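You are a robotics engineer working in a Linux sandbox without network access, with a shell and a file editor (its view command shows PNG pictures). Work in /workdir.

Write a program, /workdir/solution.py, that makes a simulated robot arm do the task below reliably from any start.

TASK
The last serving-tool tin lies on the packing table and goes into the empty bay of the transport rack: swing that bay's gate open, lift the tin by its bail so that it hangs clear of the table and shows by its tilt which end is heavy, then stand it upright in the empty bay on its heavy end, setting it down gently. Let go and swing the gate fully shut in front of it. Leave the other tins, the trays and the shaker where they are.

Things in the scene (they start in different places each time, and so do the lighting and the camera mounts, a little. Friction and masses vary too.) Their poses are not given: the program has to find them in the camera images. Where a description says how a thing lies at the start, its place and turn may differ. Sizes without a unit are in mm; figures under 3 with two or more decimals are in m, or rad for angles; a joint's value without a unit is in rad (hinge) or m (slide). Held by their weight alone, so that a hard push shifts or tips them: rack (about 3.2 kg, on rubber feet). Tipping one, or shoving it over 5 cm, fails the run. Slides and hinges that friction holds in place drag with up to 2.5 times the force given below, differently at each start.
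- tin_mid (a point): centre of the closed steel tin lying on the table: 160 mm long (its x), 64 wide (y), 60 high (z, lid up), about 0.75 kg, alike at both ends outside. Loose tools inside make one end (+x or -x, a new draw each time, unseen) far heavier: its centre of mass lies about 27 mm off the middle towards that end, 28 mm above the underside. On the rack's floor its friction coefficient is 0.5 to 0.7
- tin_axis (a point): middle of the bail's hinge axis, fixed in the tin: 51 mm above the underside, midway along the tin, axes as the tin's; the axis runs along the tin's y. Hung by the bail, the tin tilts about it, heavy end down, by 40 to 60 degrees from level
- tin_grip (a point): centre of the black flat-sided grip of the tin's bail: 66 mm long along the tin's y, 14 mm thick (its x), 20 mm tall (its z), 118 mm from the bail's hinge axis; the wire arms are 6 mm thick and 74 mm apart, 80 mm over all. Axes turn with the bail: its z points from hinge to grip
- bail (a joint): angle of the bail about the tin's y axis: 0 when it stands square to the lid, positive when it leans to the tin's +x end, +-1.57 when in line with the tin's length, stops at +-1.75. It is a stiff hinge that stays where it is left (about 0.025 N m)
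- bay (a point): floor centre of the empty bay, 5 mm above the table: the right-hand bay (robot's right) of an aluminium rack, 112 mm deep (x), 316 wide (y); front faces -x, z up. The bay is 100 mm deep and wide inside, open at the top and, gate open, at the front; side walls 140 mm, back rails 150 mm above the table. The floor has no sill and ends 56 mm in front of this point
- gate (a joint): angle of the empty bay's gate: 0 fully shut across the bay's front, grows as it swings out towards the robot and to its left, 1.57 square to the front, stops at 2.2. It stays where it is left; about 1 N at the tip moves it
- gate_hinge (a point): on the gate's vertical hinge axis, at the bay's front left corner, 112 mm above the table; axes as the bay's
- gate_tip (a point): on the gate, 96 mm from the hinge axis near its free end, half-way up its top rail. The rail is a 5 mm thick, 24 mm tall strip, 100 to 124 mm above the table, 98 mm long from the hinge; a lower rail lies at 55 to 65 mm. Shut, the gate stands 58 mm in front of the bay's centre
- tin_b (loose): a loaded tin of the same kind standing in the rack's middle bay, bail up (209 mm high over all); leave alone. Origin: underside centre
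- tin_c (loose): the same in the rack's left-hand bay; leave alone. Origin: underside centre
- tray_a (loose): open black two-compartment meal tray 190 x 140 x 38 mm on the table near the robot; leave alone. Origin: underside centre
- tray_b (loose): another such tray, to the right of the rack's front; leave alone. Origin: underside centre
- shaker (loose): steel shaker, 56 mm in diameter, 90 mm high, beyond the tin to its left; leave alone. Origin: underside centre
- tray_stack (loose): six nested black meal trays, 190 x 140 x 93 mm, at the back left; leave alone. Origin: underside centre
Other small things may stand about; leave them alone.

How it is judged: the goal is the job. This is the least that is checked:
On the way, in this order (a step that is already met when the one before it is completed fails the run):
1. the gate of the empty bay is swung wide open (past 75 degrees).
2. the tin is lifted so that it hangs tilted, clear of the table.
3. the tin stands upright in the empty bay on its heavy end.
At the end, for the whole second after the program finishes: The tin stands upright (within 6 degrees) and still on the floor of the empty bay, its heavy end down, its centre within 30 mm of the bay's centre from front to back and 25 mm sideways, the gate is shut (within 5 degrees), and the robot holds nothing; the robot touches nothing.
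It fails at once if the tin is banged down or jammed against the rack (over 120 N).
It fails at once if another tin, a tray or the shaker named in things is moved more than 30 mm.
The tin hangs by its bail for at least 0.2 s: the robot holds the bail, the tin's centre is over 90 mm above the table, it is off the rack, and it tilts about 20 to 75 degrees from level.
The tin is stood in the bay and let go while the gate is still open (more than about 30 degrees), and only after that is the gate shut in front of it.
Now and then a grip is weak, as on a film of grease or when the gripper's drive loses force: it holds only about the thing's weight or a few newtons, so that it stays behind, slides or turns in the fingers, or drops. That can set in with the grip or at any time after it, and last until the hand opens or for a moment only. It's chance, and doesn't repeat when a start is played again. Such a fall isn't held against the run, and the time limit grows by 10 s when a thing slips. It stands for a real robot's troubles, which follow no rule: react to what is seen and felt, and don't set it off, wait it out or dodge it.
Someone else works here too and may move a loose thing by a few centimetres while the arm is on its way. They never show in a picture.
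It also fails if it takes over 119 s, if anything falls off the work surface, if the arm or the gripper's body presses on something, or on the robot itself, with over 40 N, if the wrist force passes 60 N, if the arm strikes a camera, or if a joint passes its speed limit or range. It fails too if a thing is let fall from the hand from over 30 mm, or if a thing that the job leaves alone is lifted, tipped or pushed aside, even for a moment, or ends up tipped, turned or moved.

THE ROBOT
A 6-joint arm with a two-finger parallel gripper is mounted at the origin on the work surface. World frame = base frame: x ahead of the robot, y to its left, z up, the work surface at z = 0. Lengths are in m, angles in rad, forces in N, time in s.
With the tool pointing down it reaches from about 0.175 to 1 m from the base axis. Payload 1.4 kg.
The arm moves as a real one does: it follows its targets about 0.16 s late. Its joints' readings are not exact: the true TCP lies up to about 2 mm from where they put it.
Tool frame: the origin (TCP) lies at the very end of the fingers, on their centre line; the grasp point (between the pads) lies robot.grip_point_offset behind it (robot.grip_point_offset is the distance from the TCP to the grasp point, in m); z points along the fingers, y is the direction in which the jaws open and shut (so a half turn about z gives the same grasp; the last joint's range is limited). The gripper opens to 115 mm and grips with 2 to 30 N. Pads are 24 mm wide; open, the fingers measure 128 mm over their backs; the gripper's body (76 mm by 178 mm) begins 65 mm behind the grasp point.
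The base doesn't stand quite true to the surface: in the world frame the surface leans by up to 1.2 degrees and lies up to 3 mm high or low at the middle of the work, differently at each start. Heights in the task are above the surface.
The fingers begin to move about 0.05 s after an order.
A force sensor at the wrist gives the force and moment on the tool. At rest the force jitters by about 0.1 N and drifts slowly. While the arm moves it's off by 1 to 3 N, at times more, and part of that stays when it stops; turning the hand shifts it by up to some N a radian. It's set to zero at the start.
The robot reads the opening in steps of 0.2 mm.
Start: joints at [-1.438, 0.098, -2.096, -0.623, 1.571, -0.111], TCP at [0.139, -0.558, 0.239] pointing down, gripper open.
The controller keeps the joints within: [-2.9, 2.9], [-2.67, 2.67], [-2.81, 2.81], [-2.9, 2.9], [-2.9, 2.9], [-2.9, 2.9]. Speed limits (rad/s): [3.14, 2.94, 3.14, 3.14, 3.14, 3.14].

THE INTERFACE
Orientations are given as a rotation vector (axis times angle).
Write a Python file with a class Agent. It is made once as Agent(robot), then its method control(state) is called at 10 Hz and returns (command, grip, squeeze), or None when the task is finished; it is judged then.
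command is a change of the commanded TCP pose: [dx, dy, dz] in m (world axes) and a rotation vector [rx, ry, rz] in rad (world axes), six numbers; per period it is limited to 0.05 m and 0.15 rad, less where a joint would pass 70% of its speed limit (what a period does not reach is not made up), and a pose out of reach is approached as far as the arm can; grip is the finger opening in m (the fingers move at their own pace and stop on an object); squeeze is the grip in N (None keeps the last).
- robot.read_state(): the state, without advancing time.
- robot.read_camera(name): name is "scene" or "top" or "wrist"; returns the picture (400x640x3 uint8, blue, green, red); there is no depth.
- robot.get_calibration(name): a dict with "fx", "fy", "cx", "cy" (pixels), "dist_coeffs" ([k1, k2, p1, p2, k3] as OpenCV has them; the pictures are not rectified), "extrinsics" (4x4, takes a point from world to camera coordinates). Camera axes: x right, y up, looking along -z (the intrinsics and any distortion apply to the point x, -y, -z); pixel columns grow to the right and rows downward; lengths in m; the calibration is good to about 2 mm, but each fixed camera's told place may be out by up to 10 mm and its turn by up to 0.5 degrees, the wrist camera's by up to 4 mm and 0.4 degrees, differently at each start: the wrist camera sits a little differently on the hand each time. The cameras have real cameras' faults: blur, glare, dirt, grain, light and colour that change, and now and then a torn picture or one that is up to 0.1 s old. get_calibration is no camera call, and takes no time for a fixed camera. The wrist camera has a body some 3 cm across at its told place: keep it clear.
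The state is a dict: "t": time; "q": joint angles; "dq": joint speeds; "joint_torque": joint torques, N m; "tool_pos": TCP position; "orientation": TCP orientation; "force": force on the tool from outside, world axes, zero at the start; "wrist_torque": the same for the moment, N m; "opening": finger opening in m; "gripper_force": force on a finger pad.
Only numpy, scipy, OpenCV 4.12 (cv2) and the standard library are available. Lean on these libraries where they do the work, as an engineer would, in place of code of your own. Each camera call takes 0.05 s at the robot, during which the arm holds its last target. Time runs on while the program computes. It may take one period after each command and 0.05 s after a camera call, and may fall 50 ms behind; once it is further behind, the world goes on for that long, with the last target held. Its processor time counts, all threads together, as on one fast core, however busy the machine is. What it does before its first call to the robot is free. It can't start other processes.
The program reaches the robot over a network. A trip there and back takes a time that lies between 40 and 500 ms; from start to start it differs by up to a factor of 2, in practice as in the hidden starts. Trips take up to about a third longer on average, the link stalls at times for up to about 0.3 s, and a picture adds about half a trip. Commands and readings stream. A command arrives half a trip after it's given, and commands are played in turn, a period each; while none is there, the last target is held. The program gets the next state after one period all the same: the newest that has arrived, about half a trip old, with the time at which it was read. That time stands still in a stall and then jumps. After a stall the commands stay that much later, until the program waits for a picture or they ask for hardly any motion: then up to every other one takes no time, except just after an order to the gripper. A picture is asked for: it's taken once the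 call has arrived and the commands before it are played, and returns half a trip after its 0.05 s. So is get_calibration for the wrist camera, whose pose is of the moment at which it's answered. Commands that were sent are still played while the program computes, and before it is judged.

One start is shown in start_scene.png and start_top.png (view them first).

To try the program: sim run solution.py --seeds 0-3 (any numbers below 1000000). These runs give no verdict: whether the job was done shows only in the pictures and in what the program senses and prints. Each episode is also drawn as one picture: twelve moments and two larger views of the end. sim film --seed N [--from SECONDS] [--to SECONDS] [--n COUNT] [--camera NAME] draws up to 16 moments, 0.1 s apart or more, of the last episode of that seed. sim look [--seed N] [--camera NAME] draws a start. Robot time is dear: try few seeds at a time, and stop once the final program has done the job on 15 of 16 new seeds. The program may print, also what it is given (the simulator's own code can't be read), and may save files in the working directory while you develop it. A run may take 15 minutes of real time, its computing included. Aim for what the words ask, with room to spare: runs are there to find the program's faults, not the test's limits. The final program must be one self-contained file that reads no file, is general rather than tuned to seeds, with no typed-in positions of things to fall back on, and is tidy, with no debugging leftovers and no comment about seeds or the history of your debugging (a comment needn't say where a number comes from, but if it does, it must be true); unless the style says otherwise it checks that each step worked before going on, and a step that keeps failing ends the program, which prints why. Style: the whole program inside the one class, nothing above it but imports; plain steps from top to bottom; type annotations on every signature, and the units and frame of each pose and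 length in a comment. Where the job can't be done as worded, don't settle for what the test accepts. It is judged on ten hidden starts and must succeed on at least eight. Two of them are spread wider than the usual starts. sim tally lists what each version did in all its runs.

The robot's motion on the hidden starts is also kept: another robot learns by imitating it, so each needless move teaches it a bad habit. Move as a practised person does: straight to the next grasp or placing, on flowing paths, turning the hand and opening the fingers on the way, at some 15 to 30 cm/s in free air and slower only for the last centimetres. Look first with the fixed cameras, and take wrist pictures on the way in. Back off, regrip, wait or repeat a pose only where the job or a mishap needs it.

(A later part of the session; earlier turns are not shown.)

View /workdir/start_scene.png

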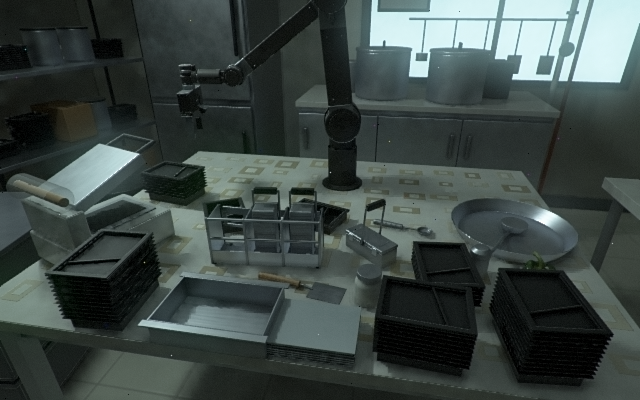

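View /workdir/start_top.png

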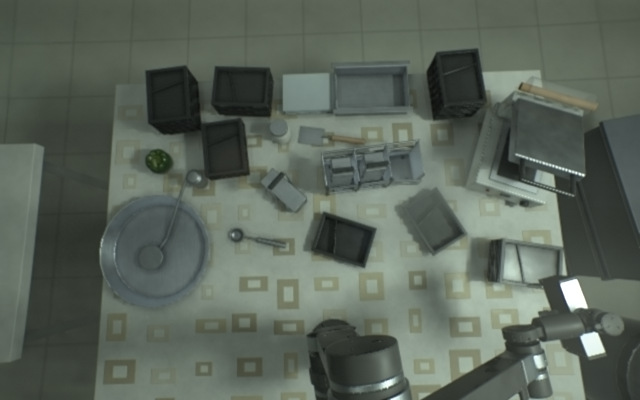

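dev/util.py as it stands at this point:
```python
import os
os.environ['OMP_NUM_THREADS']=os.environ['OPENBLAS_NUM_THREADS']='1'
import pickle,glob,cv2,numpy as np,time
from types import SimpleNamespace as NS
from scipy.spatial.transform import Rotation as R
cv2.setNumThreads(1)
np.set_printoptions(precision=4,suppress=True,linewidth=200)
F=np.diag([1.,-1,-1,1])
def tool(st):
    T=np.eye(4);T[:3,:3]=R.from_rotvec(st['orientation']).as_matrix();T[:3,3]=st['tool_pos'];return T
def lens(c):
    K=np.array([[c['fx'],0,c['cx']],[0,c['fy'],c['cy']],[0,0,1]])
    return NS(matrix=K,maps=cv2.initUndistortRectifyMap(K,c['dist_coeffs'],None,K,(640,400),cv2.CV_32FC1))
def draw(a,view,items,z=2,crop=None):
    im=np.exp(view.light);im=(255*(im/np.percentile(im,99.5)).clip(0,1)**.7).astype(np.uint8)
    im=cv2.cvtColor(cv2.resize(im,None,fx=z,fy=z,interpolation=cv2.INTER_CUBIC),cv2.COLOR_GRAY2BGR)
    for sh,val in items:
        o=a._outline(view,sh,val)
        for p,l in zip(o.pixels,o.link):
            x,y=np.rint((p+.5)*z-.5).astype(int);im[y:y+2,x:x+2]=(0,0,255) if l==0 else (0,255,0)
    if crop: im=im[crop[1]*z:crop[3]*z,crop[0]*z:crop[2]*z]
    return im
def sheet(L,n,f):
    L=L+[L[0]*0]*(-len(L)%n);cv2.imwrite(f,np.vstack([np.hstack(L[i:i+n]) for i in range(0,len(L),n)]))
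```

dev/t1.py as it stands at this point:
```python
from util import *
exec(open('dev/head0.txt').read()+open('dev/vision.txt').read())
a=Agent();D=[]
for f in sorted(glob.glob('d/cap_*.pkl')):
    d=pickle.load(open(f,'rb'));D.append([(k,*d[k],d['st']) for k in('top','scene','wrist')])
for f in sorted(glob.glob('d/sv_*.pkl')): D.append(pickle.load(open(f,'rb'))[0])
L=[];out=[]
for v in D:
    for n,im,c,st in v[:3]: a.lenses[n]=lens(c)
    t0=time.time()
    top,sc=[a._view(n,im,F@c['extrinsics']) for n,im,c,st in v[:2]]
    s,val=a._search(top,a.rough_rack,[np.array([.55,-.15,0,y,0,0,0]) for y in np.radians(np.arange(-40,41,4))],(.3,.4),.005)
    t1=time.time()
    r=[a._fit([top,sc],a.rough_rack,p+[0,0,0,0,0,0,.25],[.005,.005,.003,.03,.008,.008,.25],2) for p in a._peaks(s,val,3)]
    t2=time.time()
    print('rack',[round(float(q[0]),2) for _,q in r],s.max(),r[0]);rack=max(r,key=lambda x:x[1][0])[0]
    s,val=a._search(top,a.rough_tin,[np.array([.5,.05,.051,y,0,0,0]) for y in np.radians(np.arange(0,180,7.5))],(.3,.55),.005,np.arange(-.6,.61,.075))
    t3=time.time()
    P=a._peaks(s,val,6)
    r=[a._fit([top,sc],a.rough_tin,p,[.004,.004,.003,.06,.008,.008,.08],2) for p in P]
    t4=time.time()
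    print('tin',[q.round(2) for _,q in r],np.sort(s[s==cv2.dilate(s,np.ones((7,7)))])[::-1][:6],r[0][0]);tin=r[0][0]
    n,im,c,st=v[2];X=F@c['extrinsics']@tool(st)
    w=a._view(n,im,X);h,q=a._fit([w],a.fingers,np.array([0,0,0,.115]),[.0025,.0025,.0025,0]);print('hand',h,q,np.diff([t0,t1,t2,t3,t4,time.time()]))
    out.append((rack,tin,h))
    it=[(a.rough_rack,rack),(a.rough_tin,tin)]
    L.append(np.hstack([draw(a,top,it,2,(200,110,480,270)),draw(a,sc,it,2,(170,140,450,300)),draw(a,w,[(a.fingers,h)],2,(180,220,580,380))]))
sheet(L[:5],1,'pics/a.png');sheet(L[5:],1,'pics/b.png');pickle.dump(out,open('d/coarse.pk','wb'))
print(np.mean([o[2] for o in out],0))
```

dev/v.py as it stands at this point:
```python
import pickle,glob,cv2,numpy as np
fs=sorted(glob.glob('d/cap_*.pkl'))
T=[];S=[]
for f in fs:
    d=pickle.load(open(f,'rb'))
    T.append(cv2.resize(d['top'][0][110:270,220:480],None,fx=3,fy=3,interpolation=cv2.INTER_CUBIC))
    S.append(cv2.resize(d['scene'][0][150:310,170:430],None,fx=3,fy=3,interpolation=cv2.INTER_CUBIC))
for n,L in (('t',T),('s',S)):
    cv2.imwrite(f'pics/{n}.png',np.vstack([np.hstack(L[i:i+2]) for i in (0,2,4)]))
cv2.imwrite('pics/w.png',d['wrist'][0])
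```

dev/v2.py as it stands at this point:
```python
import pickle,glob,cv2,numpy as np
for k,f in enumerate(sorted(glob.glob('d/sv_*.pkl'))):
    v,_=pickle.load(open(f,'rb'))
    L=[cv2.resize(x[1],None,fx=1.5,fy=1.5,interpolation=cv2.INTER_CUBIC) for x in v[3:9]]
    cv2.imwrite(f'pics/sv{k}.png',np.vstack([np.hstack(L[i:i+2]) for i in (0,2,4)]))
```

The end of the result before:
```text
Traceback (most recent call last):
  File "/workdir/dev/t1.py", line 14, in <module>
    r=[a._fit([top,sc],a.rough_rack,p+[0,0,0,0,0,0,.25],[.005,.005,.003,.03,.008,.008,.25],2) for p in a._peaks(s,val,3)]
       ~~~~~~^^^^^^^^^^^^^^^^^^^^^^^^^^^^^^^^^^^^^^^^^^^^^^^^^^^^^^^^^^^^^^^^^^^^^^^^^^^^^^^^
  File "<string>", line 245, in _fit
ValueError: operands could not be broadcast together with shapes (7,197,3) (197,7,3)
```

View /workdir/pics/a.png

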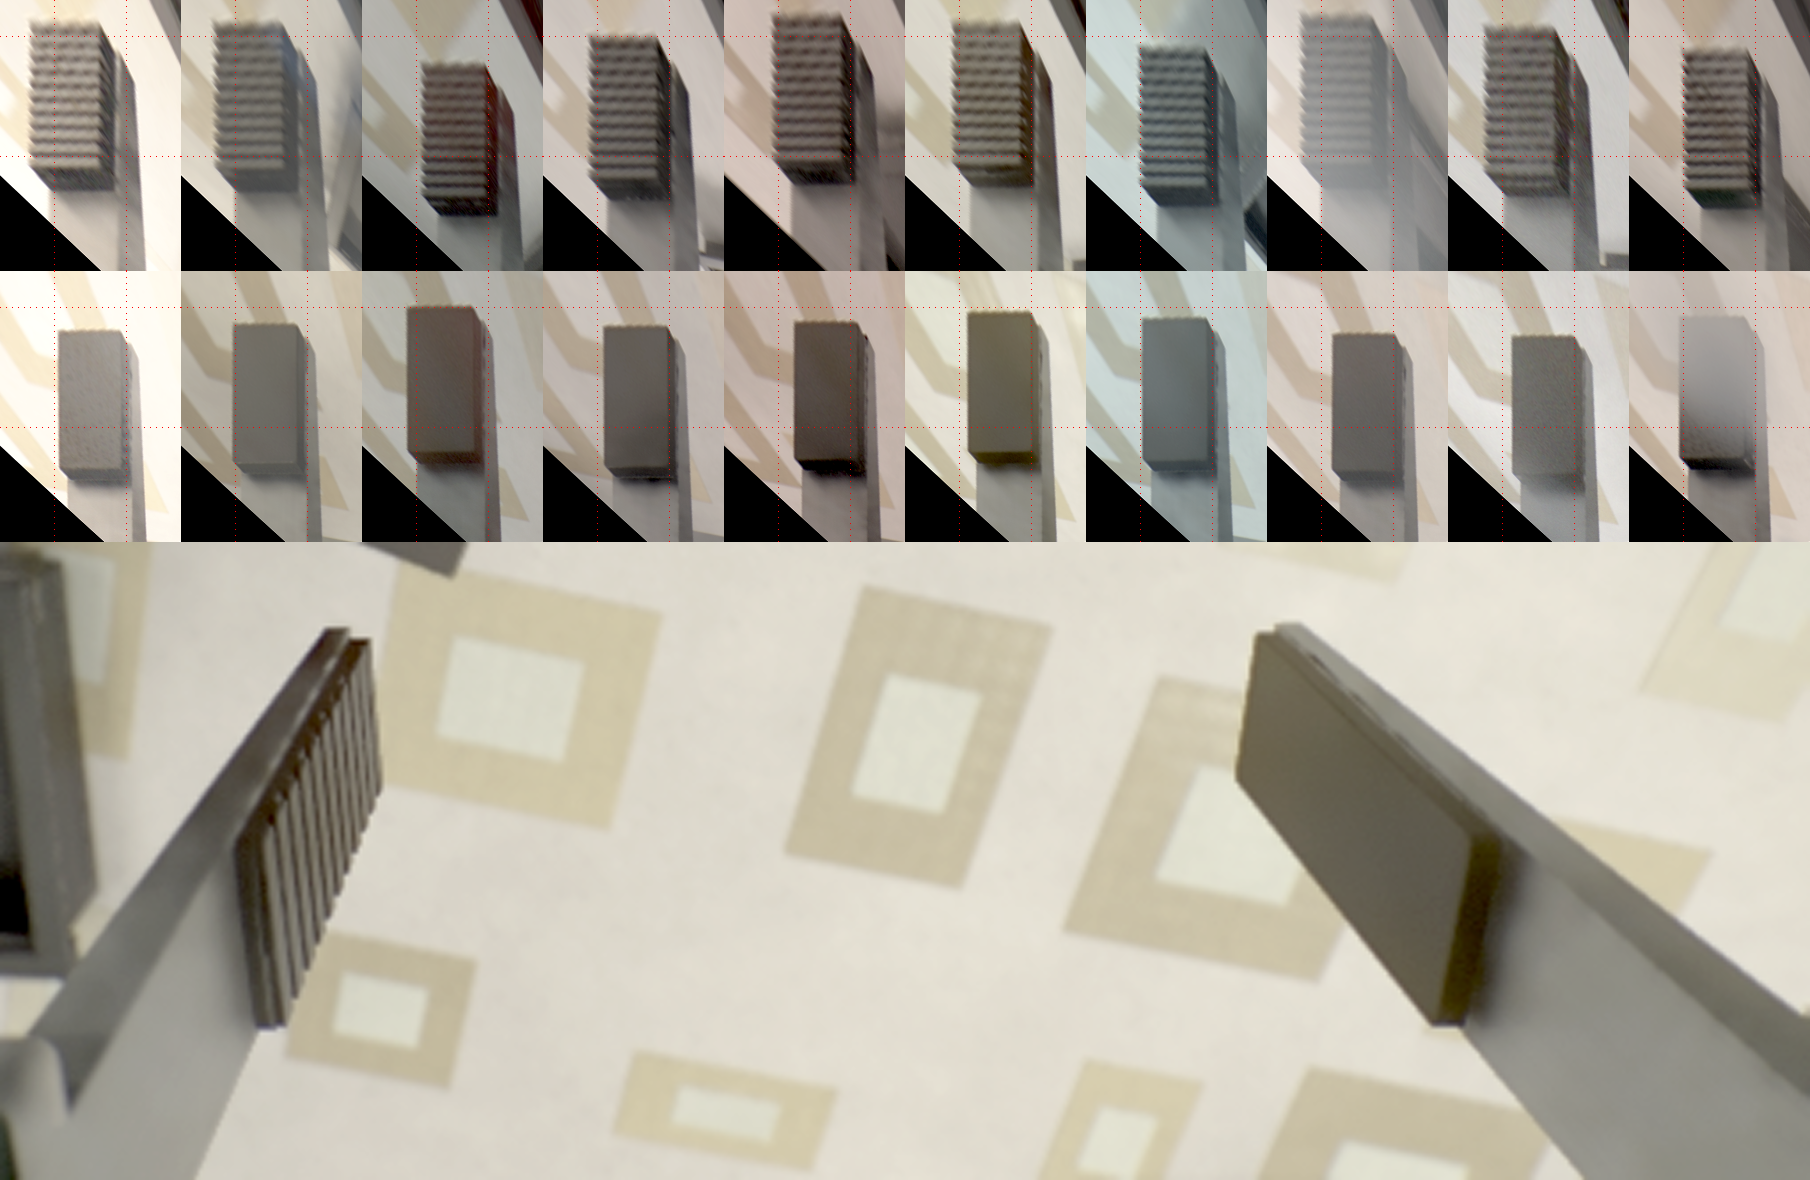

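```bash
cd /workdir; python3 - <<'E'
p='dev/vision.txt';s=open(p).read()
s=s.replace('''moved = np.einsum("pnij,nj->pni", nudged[:, seen.link, :3, :3], seen.local) + nudged[:, seen.link, :3, 3]''','''poses = nudged[:, seen.link]
                moved = np.einsum("pnij,nj->pni", poses[..., :3, :3], seen.local) + poses[..., :3, 3]''')
open(p,'w').write(s)
E
python3 dev/t1.py
```

View /workdir/pics/a.png

```text
rack [0.5, 0.34, 0.34] 0.37629142 (array([ 0.5464, -0.1659,  0.002 , -0.136 ,  0.016 , -0.0164,  0.1289]), array([0.4965, 0.5161]))
tin [array([0.36, 0.53]), array([0.5, 0.1]), array([0.28, 0.14]), array([0.23, 0.13]), array([0.16, 0.45]), array([0.32, 0.19])] [0.6768 0.6543 0.6255 0.5927 0.5894 0.5743] [ 0.5374  0.26    0.0537  2.2419 -0.0025 -0.0006 -0.0743]
hand [-0.0032  0.0025 -0.0022  0.115 ] [0.3455 0.5035] [0.1207 0.1139 0.1256 0.0732 0.0282]
rack [0.46, 0.32, 0.3] 0.37689385 (array([ 0.6102, -0.1757,  0.0008, -0.1127,  0.0102, -0.0041, -0.0021]), array([0.4603, 0.4721]))
tin [array([0.51, 0.54]), array([0.31, 0.29]), array([0.49, 0.19]), array([0.27, 0.23]), array([0.28, 0.23]), array([0.36, 0.13])] [0.8758 0.8082 0.7548 0.7369 0.7116 0.709 ] [ 0.5024  0.1798  0.0514  2.8863 -0.0034  0.0037 -0.1607]
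hand [-0.0044  0.0019 -0.0012  0.115 ] [0.4122 0.5226] [0.1196 0.1135 0.1158 0.0792 0.0288]
rack [0.51, 0.26, 0.27] 0.33851263 (array([ 0.615 , -0.1445, -0.0011,  0.1324,  0.0108,  0.0039,  0.1428]), array([0.5076, 0.5139]))
tin [array([0.47, 0.72]), array([0.23, 0.12]), array([0.15, 0.2 ]), array([0.18, 0.1 ]), array([0.21, 0.26]), array([0.24, 0.15])] [0.7797 0.6672 0.6394 0.6167 0.6138 0.6104] [ 0.5191  0.216   0.0491  0.119   0.0055  0.004  -0.1265]
hand [-0.0028 -0.0014 -0.002   0.115 ] [0.4086 0.5157] [0.1141 0.1067 0.1198 0.0789 0.0289]
rack [0.52, 0.37, 0.29] 0.38435656 (array([ 0.6363, -0.165 ,  0.0023,  0.0458,  0.006 , -0.0069,  0.4208]), array([0.521 , 0.5441]))
tin [array([0.42, 0.67]), array([0.18, 0.2 ]), array([0.33, 0.33]), array([0.3 , 0.32]), array([0.34, 0.11]), array([0.19, 0.18])] [0.8518 0.7105 0.7055 0.6898 0.6895 0.6867] [ 0.5096  0.1959  0.0495  2.9001 -0.0024 -0.0004  0.2717]
hand [-0.0012  0.0014 -0.003   0.115 ] [0.439 0.488] [0.1217 0.1099 0.1205 0.0728 0.0284]
rack [0.5, 0.36, 0.37] 0.3658976 (array([ 0.6062, -0.0608,  0.0021, -0.0565,  0.0098, -0.0044,  0.0592]), array([0.5043, 0.4694]))
tin [array([0.35, 0.19]), array([0.25, 0.31]), array([0.47, 0.6 ]), array([0.26, 0.22]), array([0.33, 0.18]), array([0.28, 0.23])] [0.7347 0.6925 0.6902 0.6464 0.6433 0.6374] [ 0.3317  0.1737  0.0498  1.6056 -0.0005  0.0011  0.4687]
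hand [0.0012 0.0022 0.0005 0.115 ] [0.3645 0.5467] [0.1191 0.1071 0.1188 0.0737 0.0288]
rack [0.48, 0.19, 0.18] 0.33113357 (array([ 0.6038, -0.1254,  0.0022, -0.129 ,  0.0034, -0.0038,  0.4376]), array([0.4818, 0.5116]))
tin [array([0.54, 0.66]), array([0.28, 0.21]), array([0.32, 0.36]), array([0.29, 0.19]), array([0.28, 0.21]), array([0.22, 0.29])] [0.863  0.7203 0.6858 0.6568 0.6406 0.6351] [ 0.4784  0.291   0.0524  1.9229 -0.0002 -0.0015 -0.2666]
hand [0.0001 0.0013 0.0018 0.115 ] [0.3992 0.5203] [0.1117 0.1069 0.122  0.091  0.0398]
rack [0.46, 0.21, 0.32] 0.3394975 (array([ 0.6338, -0.2488,  0.0009, -0.071 ,  0.0135, -0.0007,  0.2304]), array([0.4649, 0.3535]))
tin [array([0.59, 0.68]), array([0.39, 0.13]), array([0.29, 0.25]), array([0.29, 0.34]), array([0.19, 0.23]), array([0.33, 0.09])] [0.8752 0.7039 0.6951 0.6923 0.6828 0.6782] [ 0.3976  0.2761  0.0516  1.3831 -0.0036 -0.0005 -0.0503]
hand [-0.0013  0.0002 -0.0023  0.115 ] [0.4336 0.4842] [0.1289 0.1079 0.1202 0.0752 0.0285]
rack [0.52, 0.2, 0.24] 0.38457552 (array([ 0.5758, -0.209 , -0.0004,  0.0806, -0.0009,  0.002 ,  0.3451]), array([0.5248, 0.5055]))
tin [array([0.42, 0.62]), array([0.36, 0.25]), array([0.39, 0.22]), array([0.45, 0.22]), array([0.3 , 0.27]), array([0.25, 0.33])] [0.8196 0.7732 0.6657 0.654  0.6192 0.6125] [0.4005 0.2747 0.0514 0.0589 0.0026 0.001  0.1513]
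hand [-0.0009  0.0029 -0.0024  0.115 ] [0.3569 0.4696] [0.1101 0.1135 0.1217 0.0733 0.0283]
rack [0.47, 0.18, 0.16] 0.29370794 (array([ 0.6322, -0.3196, -0.0009, -0.0336,  0.0068, -0.0042,  0.3938]), array([0.4743, 0.3463]))
tin [array([0.49, 0.51]), array([0.29, 0.3 ]), array([0.35, 0.16]), array([0.19, 0.22]), array([0.42, 0.15]), array([0.21, 0.22])] [0.9249 0.6753 0.6703 0.6493 0.6451 0.6354] [ 0.4745  0.2741  0.0499  1.2161  0.0077 -0.0014  0.1598]
hand [-0.0009  0.0024 -0.004   0.115 ] [0.3395 0.4904] [0.1045 0.1057 0.1204 0.0799 0.0289]
rack [0.49, 0.22, 0.23] 0.3422981 (array([ 0.6333, -0.1622,  0.0013,  0.1111, -0.0103, -0.0058,  0.3011]), array([0.4854, 0.4612]))
tin [array([0.36, 0.17]), array([0.45, 0.43]), array([0.24, 0.32]), array([0.46, 0.2 ]), array([0.26, 0.44]), array([0.23, 0.29])] [0.7247 0.7116 0.683  0.6806 0.6585 0.653 ] [ 0.2961 -0.3118  0.051   1.3782  0.0049 -0.0001 -0.2759]
hand [-0.0019 -0.0001 -0.0023  0.115 ] [0.4692 0.5069] [0.1057 0.1061 0.1223 0.0765 0.0323]
[-0.0015  0.0013 -0.0017  0.115 ]
```

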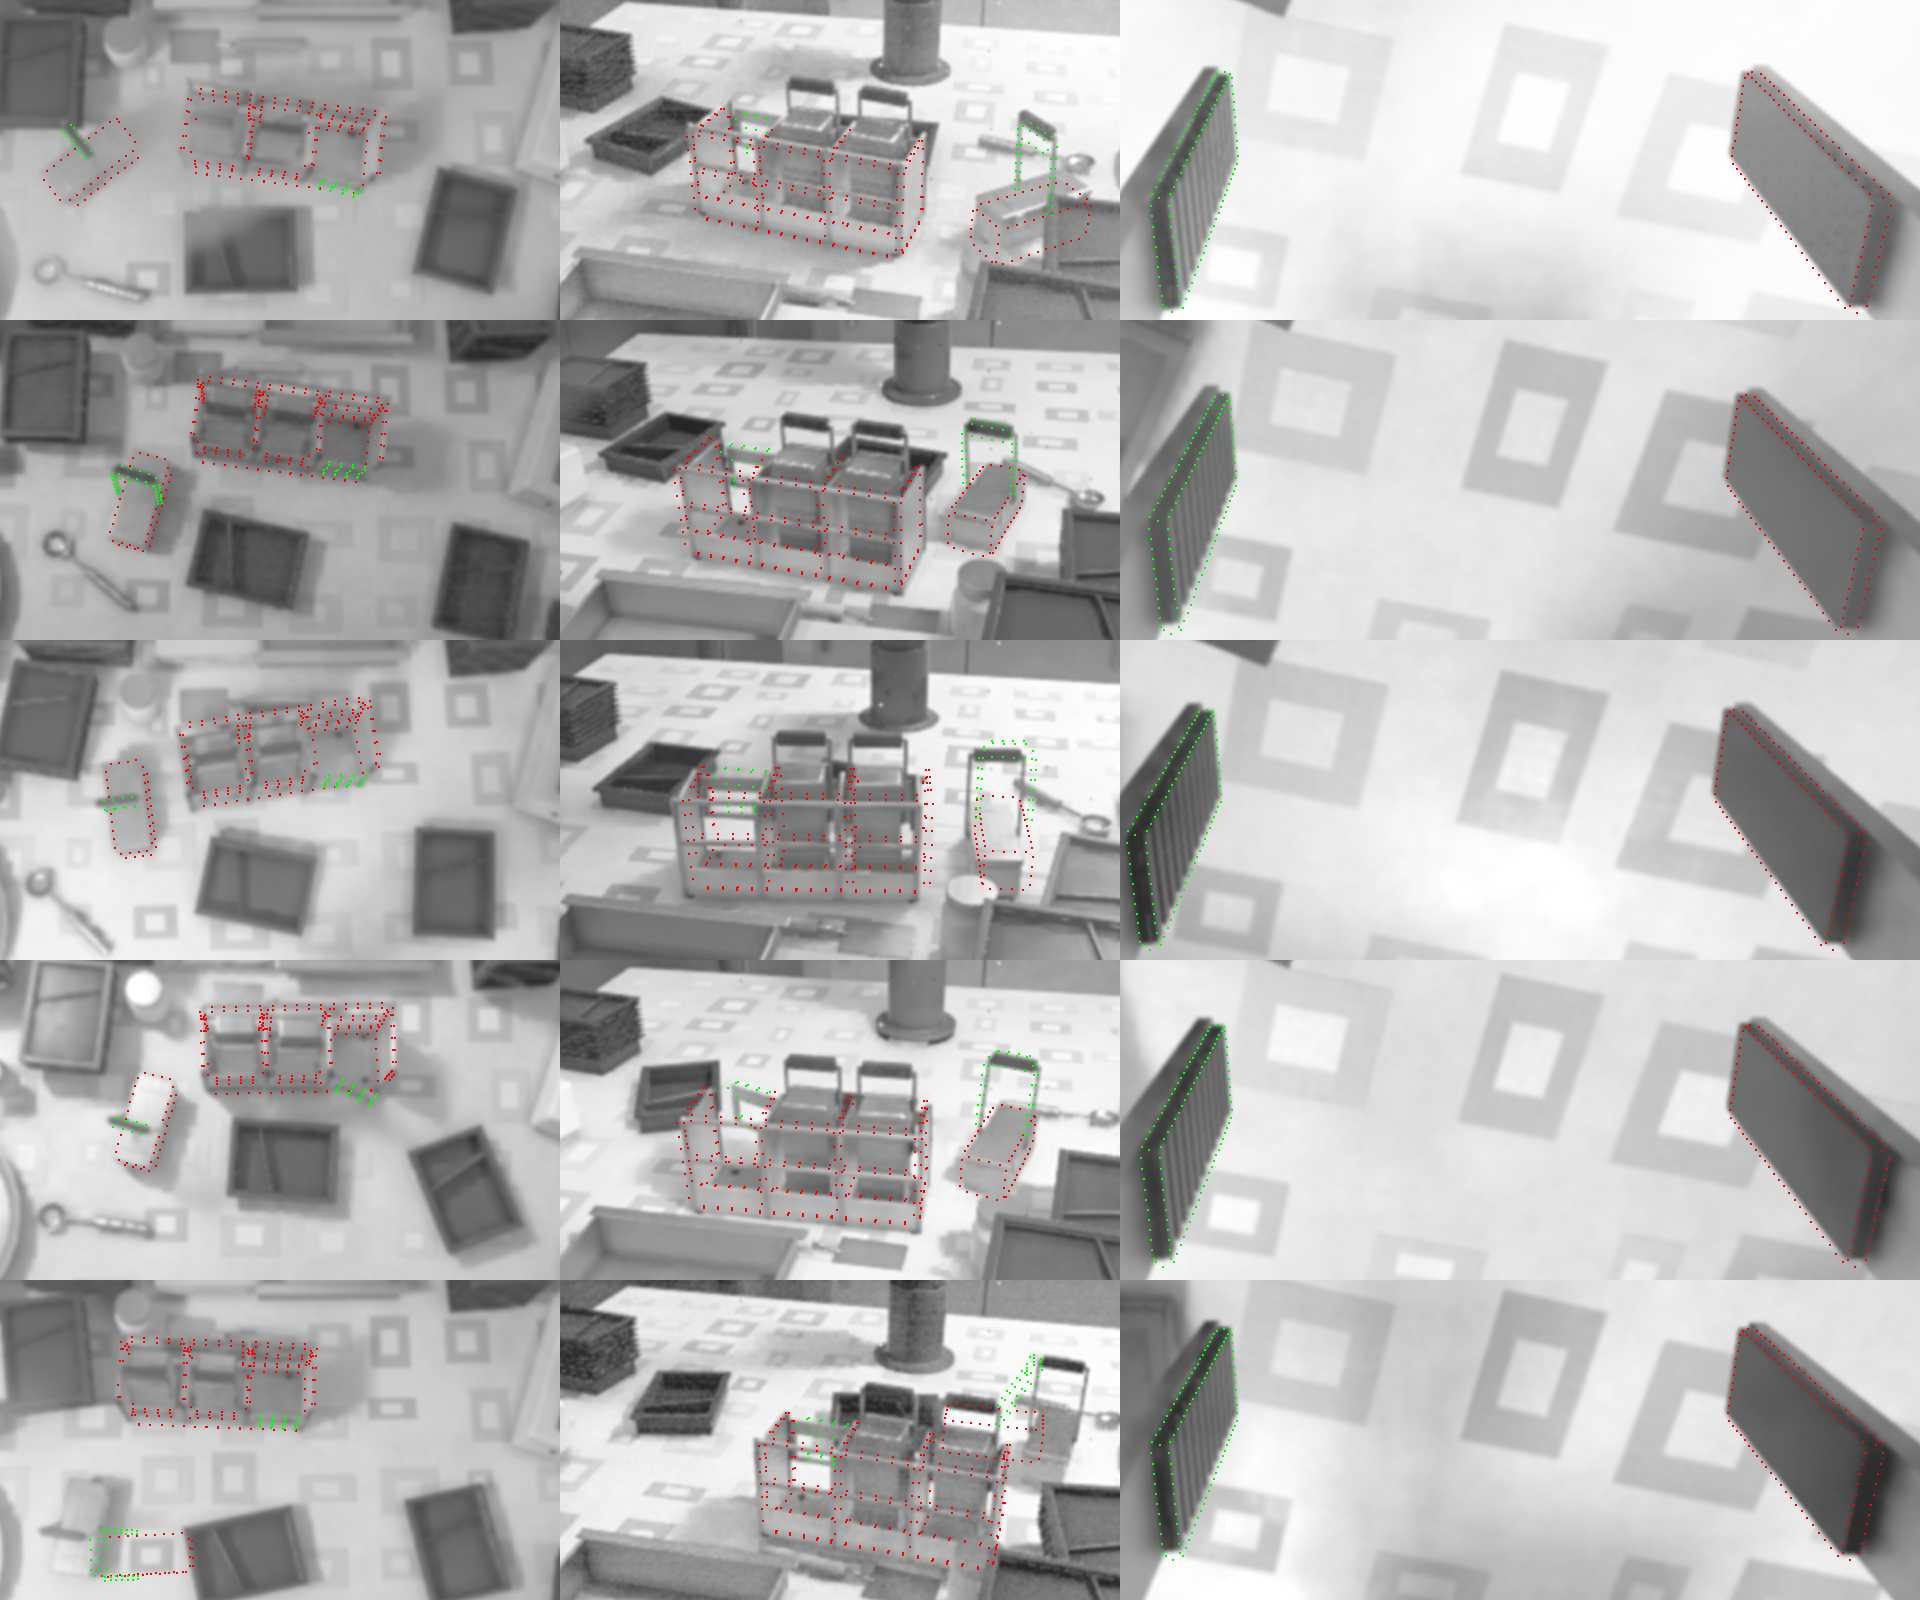

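```bash
cd /workdir; cat > dev/t2.py <<'E'
from util import *
from scipy.optimize import minimize
exec(open('dev/head0.txt').read()+open('dev/vision.txt').read())
a=Agent();D=[]
for f in sorted(glob.glob('d/cap_*.pkl')):
    d=pickle.load(open(f,'rb'));D.append([(k,*d[k],d['st']) for k in('top','scene','wrist')])
for f in sorted(glob.glob('d/sv_*.pkl')): D.append(pickle.load(open(f,'rb'))[0])
co=pickle.load(open('d/coarse.pk','rb'))
a.lenses['wrist']=lens(D[0][2][2])
W=[a._view('wrist',v[2][1],F@v[2][2]['extrinsics']@tool(v[2][3])) for v in D]
def parts(g): return [p for l in(0,1) for p in((l,'box',-g[0],g[0],g[1],g[2],g[3],g[4]),(l,'mask',-10,10,5,8,-80,-3))]
def ev(w,sh,val):
    o=a._outline(w,sh,val);s=cv2.remap(w.slope,o.pixels[None].astype(np.float32),None,cv2.INTER_CUBIC)[0]
    return np.sqrt(np.abs((s*o.normal).sum(1))).mean()
g=np.array([10.5,0,3.5,-47,-2.]);H=[c[2] for c in co]
for it in range(4):
    sh=a._shape(parts(g),a._finger_frames,.002)
    r=[a._fit([w],sh,np.array([0,0,0,.115]),[.0025,.0025,.0025,0]) for w in W];H=[x[0] for x in r]
    print(g,np.mean(H,0),np.mean([x[1] for x in r],0))
    def cost(x):
        sh=a._shape(parts(x[:5]),a._finger_frames,.002);return -np.mean([ev(w,sh,h+np.r_[x[5:]/1000,0]) for w,h in zip(W,H)])
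    x0=np.r_[g,0,0,0];g=minimize(cost,x0,method='Nelder-Mead',options=dict(initial_simplex=np.vstack([x0,x0+np.eye(8)*.8]),maxfev=400)).x[:5]
print(np.array(H)*1000)
sheet([draw(a,w,[(sh,h)],2,(180,220,580,380)) for w,h in zip(W,H)],2,'pics/b.png')
L=[]
for v,c,h in list(zip(D,co,H))[6:]:
    print()
    for n,im,cal,st in v[3:7]:
        X=F@cal['extrinsics']@tool(st)@a._pose(h[:3])
        w=a._view('wrist',im,X@np.linalg.inv(tool(st)),(tool(st),st['opening']))
        t=time.time();r,q=a._fit([w],a.rack_shape,c[0],[.006,.006,.004,.02,.008,.008,.15]);print(r,q,time.time()-t)
        L.append(draw(a,w,[(a.rack_shape,r)],2,(80,0,580,400)))
    for n,im,cal,st in v[7:9]:
        X=F@cal['extrinsics']@tool(st)@a._pose(h[:3])
        w=a._view('wrist',im,X@np.linalg.inv(tool(st)),(tool(st),st['opening']))
        r,q=a._fit([w],a.tin_shape,c[1],[.006,.006,.004,.04,.008,.008,.1]);print('   tin',r,q)
sheet(L[:4],2,'pics/a.png');sheet(L[4:8],2,'pics/c.png')
E
python3 dev/t2.py
```

View /workdir/pics/a.png

```text
[ 10.5   0.    3.5 -47.   -2. ] [-0.0013  0.0013 -0.0019  0.115 ] [0.4927 0.59  ]
[ 10.7033   0.1304   2.9699 -47.6488  -0.7787] [-0.0014  0.0013 -0.0021  0.115 ] [0.5772 0.6994]
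[ 10.703    0.1879   3.0236 -47.4304  -0.3089] [-0.0015  0.0013 -0.0022  0.115 ] [0.5854 0.6893]
[ 10.7235   0.2469   3.0825 -47.2629  -0.1085] [-0.0015  0.0014 -0.0023  0.115 ] [0.5883 0.6915]
[[ -3.1843   2.5681  -2.8125 115.    ]
 [ -4.2434   1.7837  -1.8254 115.    ]
 [ -2.6574  -1.3783  -2.4477 115.    ]
 [ -0.8388   1.4562  -3.4943 115.    ]
 [  1.4216   2.1658  -0.0894 115.    ]
 [ -0.365    1.4287   1.273  115.    ]
 [ -1.0787   0.2865  -2.8598 115.    ]
 [ -1.1763   2.8944  -2.9831 115.    ]
 [ -1.1284   2.5033  -4.656  115.    ]
 [ -2.2113  -0.1931  -2.8096 115.    ]]

[ 0.6359 -0.2463 -0.0022 -0.057   0.024  -0.0074  0.247 ] [0.5946 0.5274] 0.05552339553833008
[ 0.637  -0.2475 -0.0023 -0.065   0.0194 -0.0084  0.2363] [0.5728 0.4699] 0.04322528839111328
[ 0.6381 -0.247  -0.0002 -0.068   0.0128 -0.0174  0.2336] [0.5229 0.308 ] 0.050840139389038086
[ 0.6375 -0.2483 -0.0034 -0.0671  0.0213  0.001   0.2409] [0.4921 0.5475] 0.055078744888305664
   tin [ 0.3904  0.2733  0.0453  1.3765 -0.0026 -0.0069 -0.0442] [0.5959 0.6009]
   tin [ 0.3951  0.2693  0.0446  1.3813 -0.0103 -0.0011 -0.0402] [0.6586 0.4291]

[ 0.5707 -0.2142  0.0003  0.0978 -0.0014  0.0182  0.2861] [0.4761 0.5787] 0.0607759952545166
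[ 0.5704 -0.215  -0.0019  0.0955 -0.0071  0.016   0.2774] [0.4903 0.4991] 0.04223370552062988
[ 0.5719 -0.2129 -0.0022  0.0966 -0.0055  0.005   0.277 ] [0.4785 0.3702] 0.05510997772216797
[ 0.5744 -0.2144 -0.0029  0.0986 -0.006   0.0119  0.3078] [0.5087 0.4262] 0.06070375442504883
   tin [ 0.3821  0.2704  0.0432  0.0979 -0.0102  0.0047  0.1869] [0.6508 0.4255]
   tin [0.3828 0.2706 0.0435 0.0989 0.0042 0.0012 0.2067] [0.7169 0.6781]

[ 0.6271 -0.3153  0.0043 -0.0183  0.0107  0.0024  0.3601] [0.5441 0.5944] 0.05168867111206055
[ 0.6283 -0.3159  0.0043 -0.0222  0.0059 -0.0058  0.3178] [0.5364 0.5786] 0.033524274826049805
[ 0.6286 -0.3163 -0.0007 -0.0176 -0.0029  0.003   0.3945] [0.4406 0.553 ] 0.05333971977233887
[ 0.6346 -0.3163 -0.0024 -0.0218  0.0042 -0.0244  0.3942] [0.5286 0.5027] 0.04263138771057129
   tin [0.4733 0.2787 0.0465 1.2237 0.0262 0.0008 0.1446] [0.6926 0.5173]
   tin [ 0.4752  0.2739  0.0466  1.2179  0.0212 -0.002   0.1679] [0.779  0.5265]

[ 0.6224 -0.1551  0.0011  0.0965 -0.0031 -0.0019  0.1898] [0.5275 0.4177] 0.04832792282104492
[ 0.6214 -0.1552  0.0066  0.0962  0.0005  0.0109  0.1744] [0.5198 0.4103] 0.05429434776306152
[ 0.625  -0.1517 -0.0017  0.1006  0.0035 -0.0015  0.2218] [0.4347 0.3981] 0.04844975471496582
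[ 0.6257 -0.1549 -0.0023  0.0973  0.0003  0.0053  0.2391] [0.5636 0.4788] 0.053661346435546875
   tin [ 0.2946 -0.3134  0.0522  1.3833  0.005  -0.0003 -0.2759] [0.0099 0.    ]
   tin [ 0.2961 -0.3118  0.051   1.3782  0.0049 -0.0001 -0.2759] [0. 0.]
```

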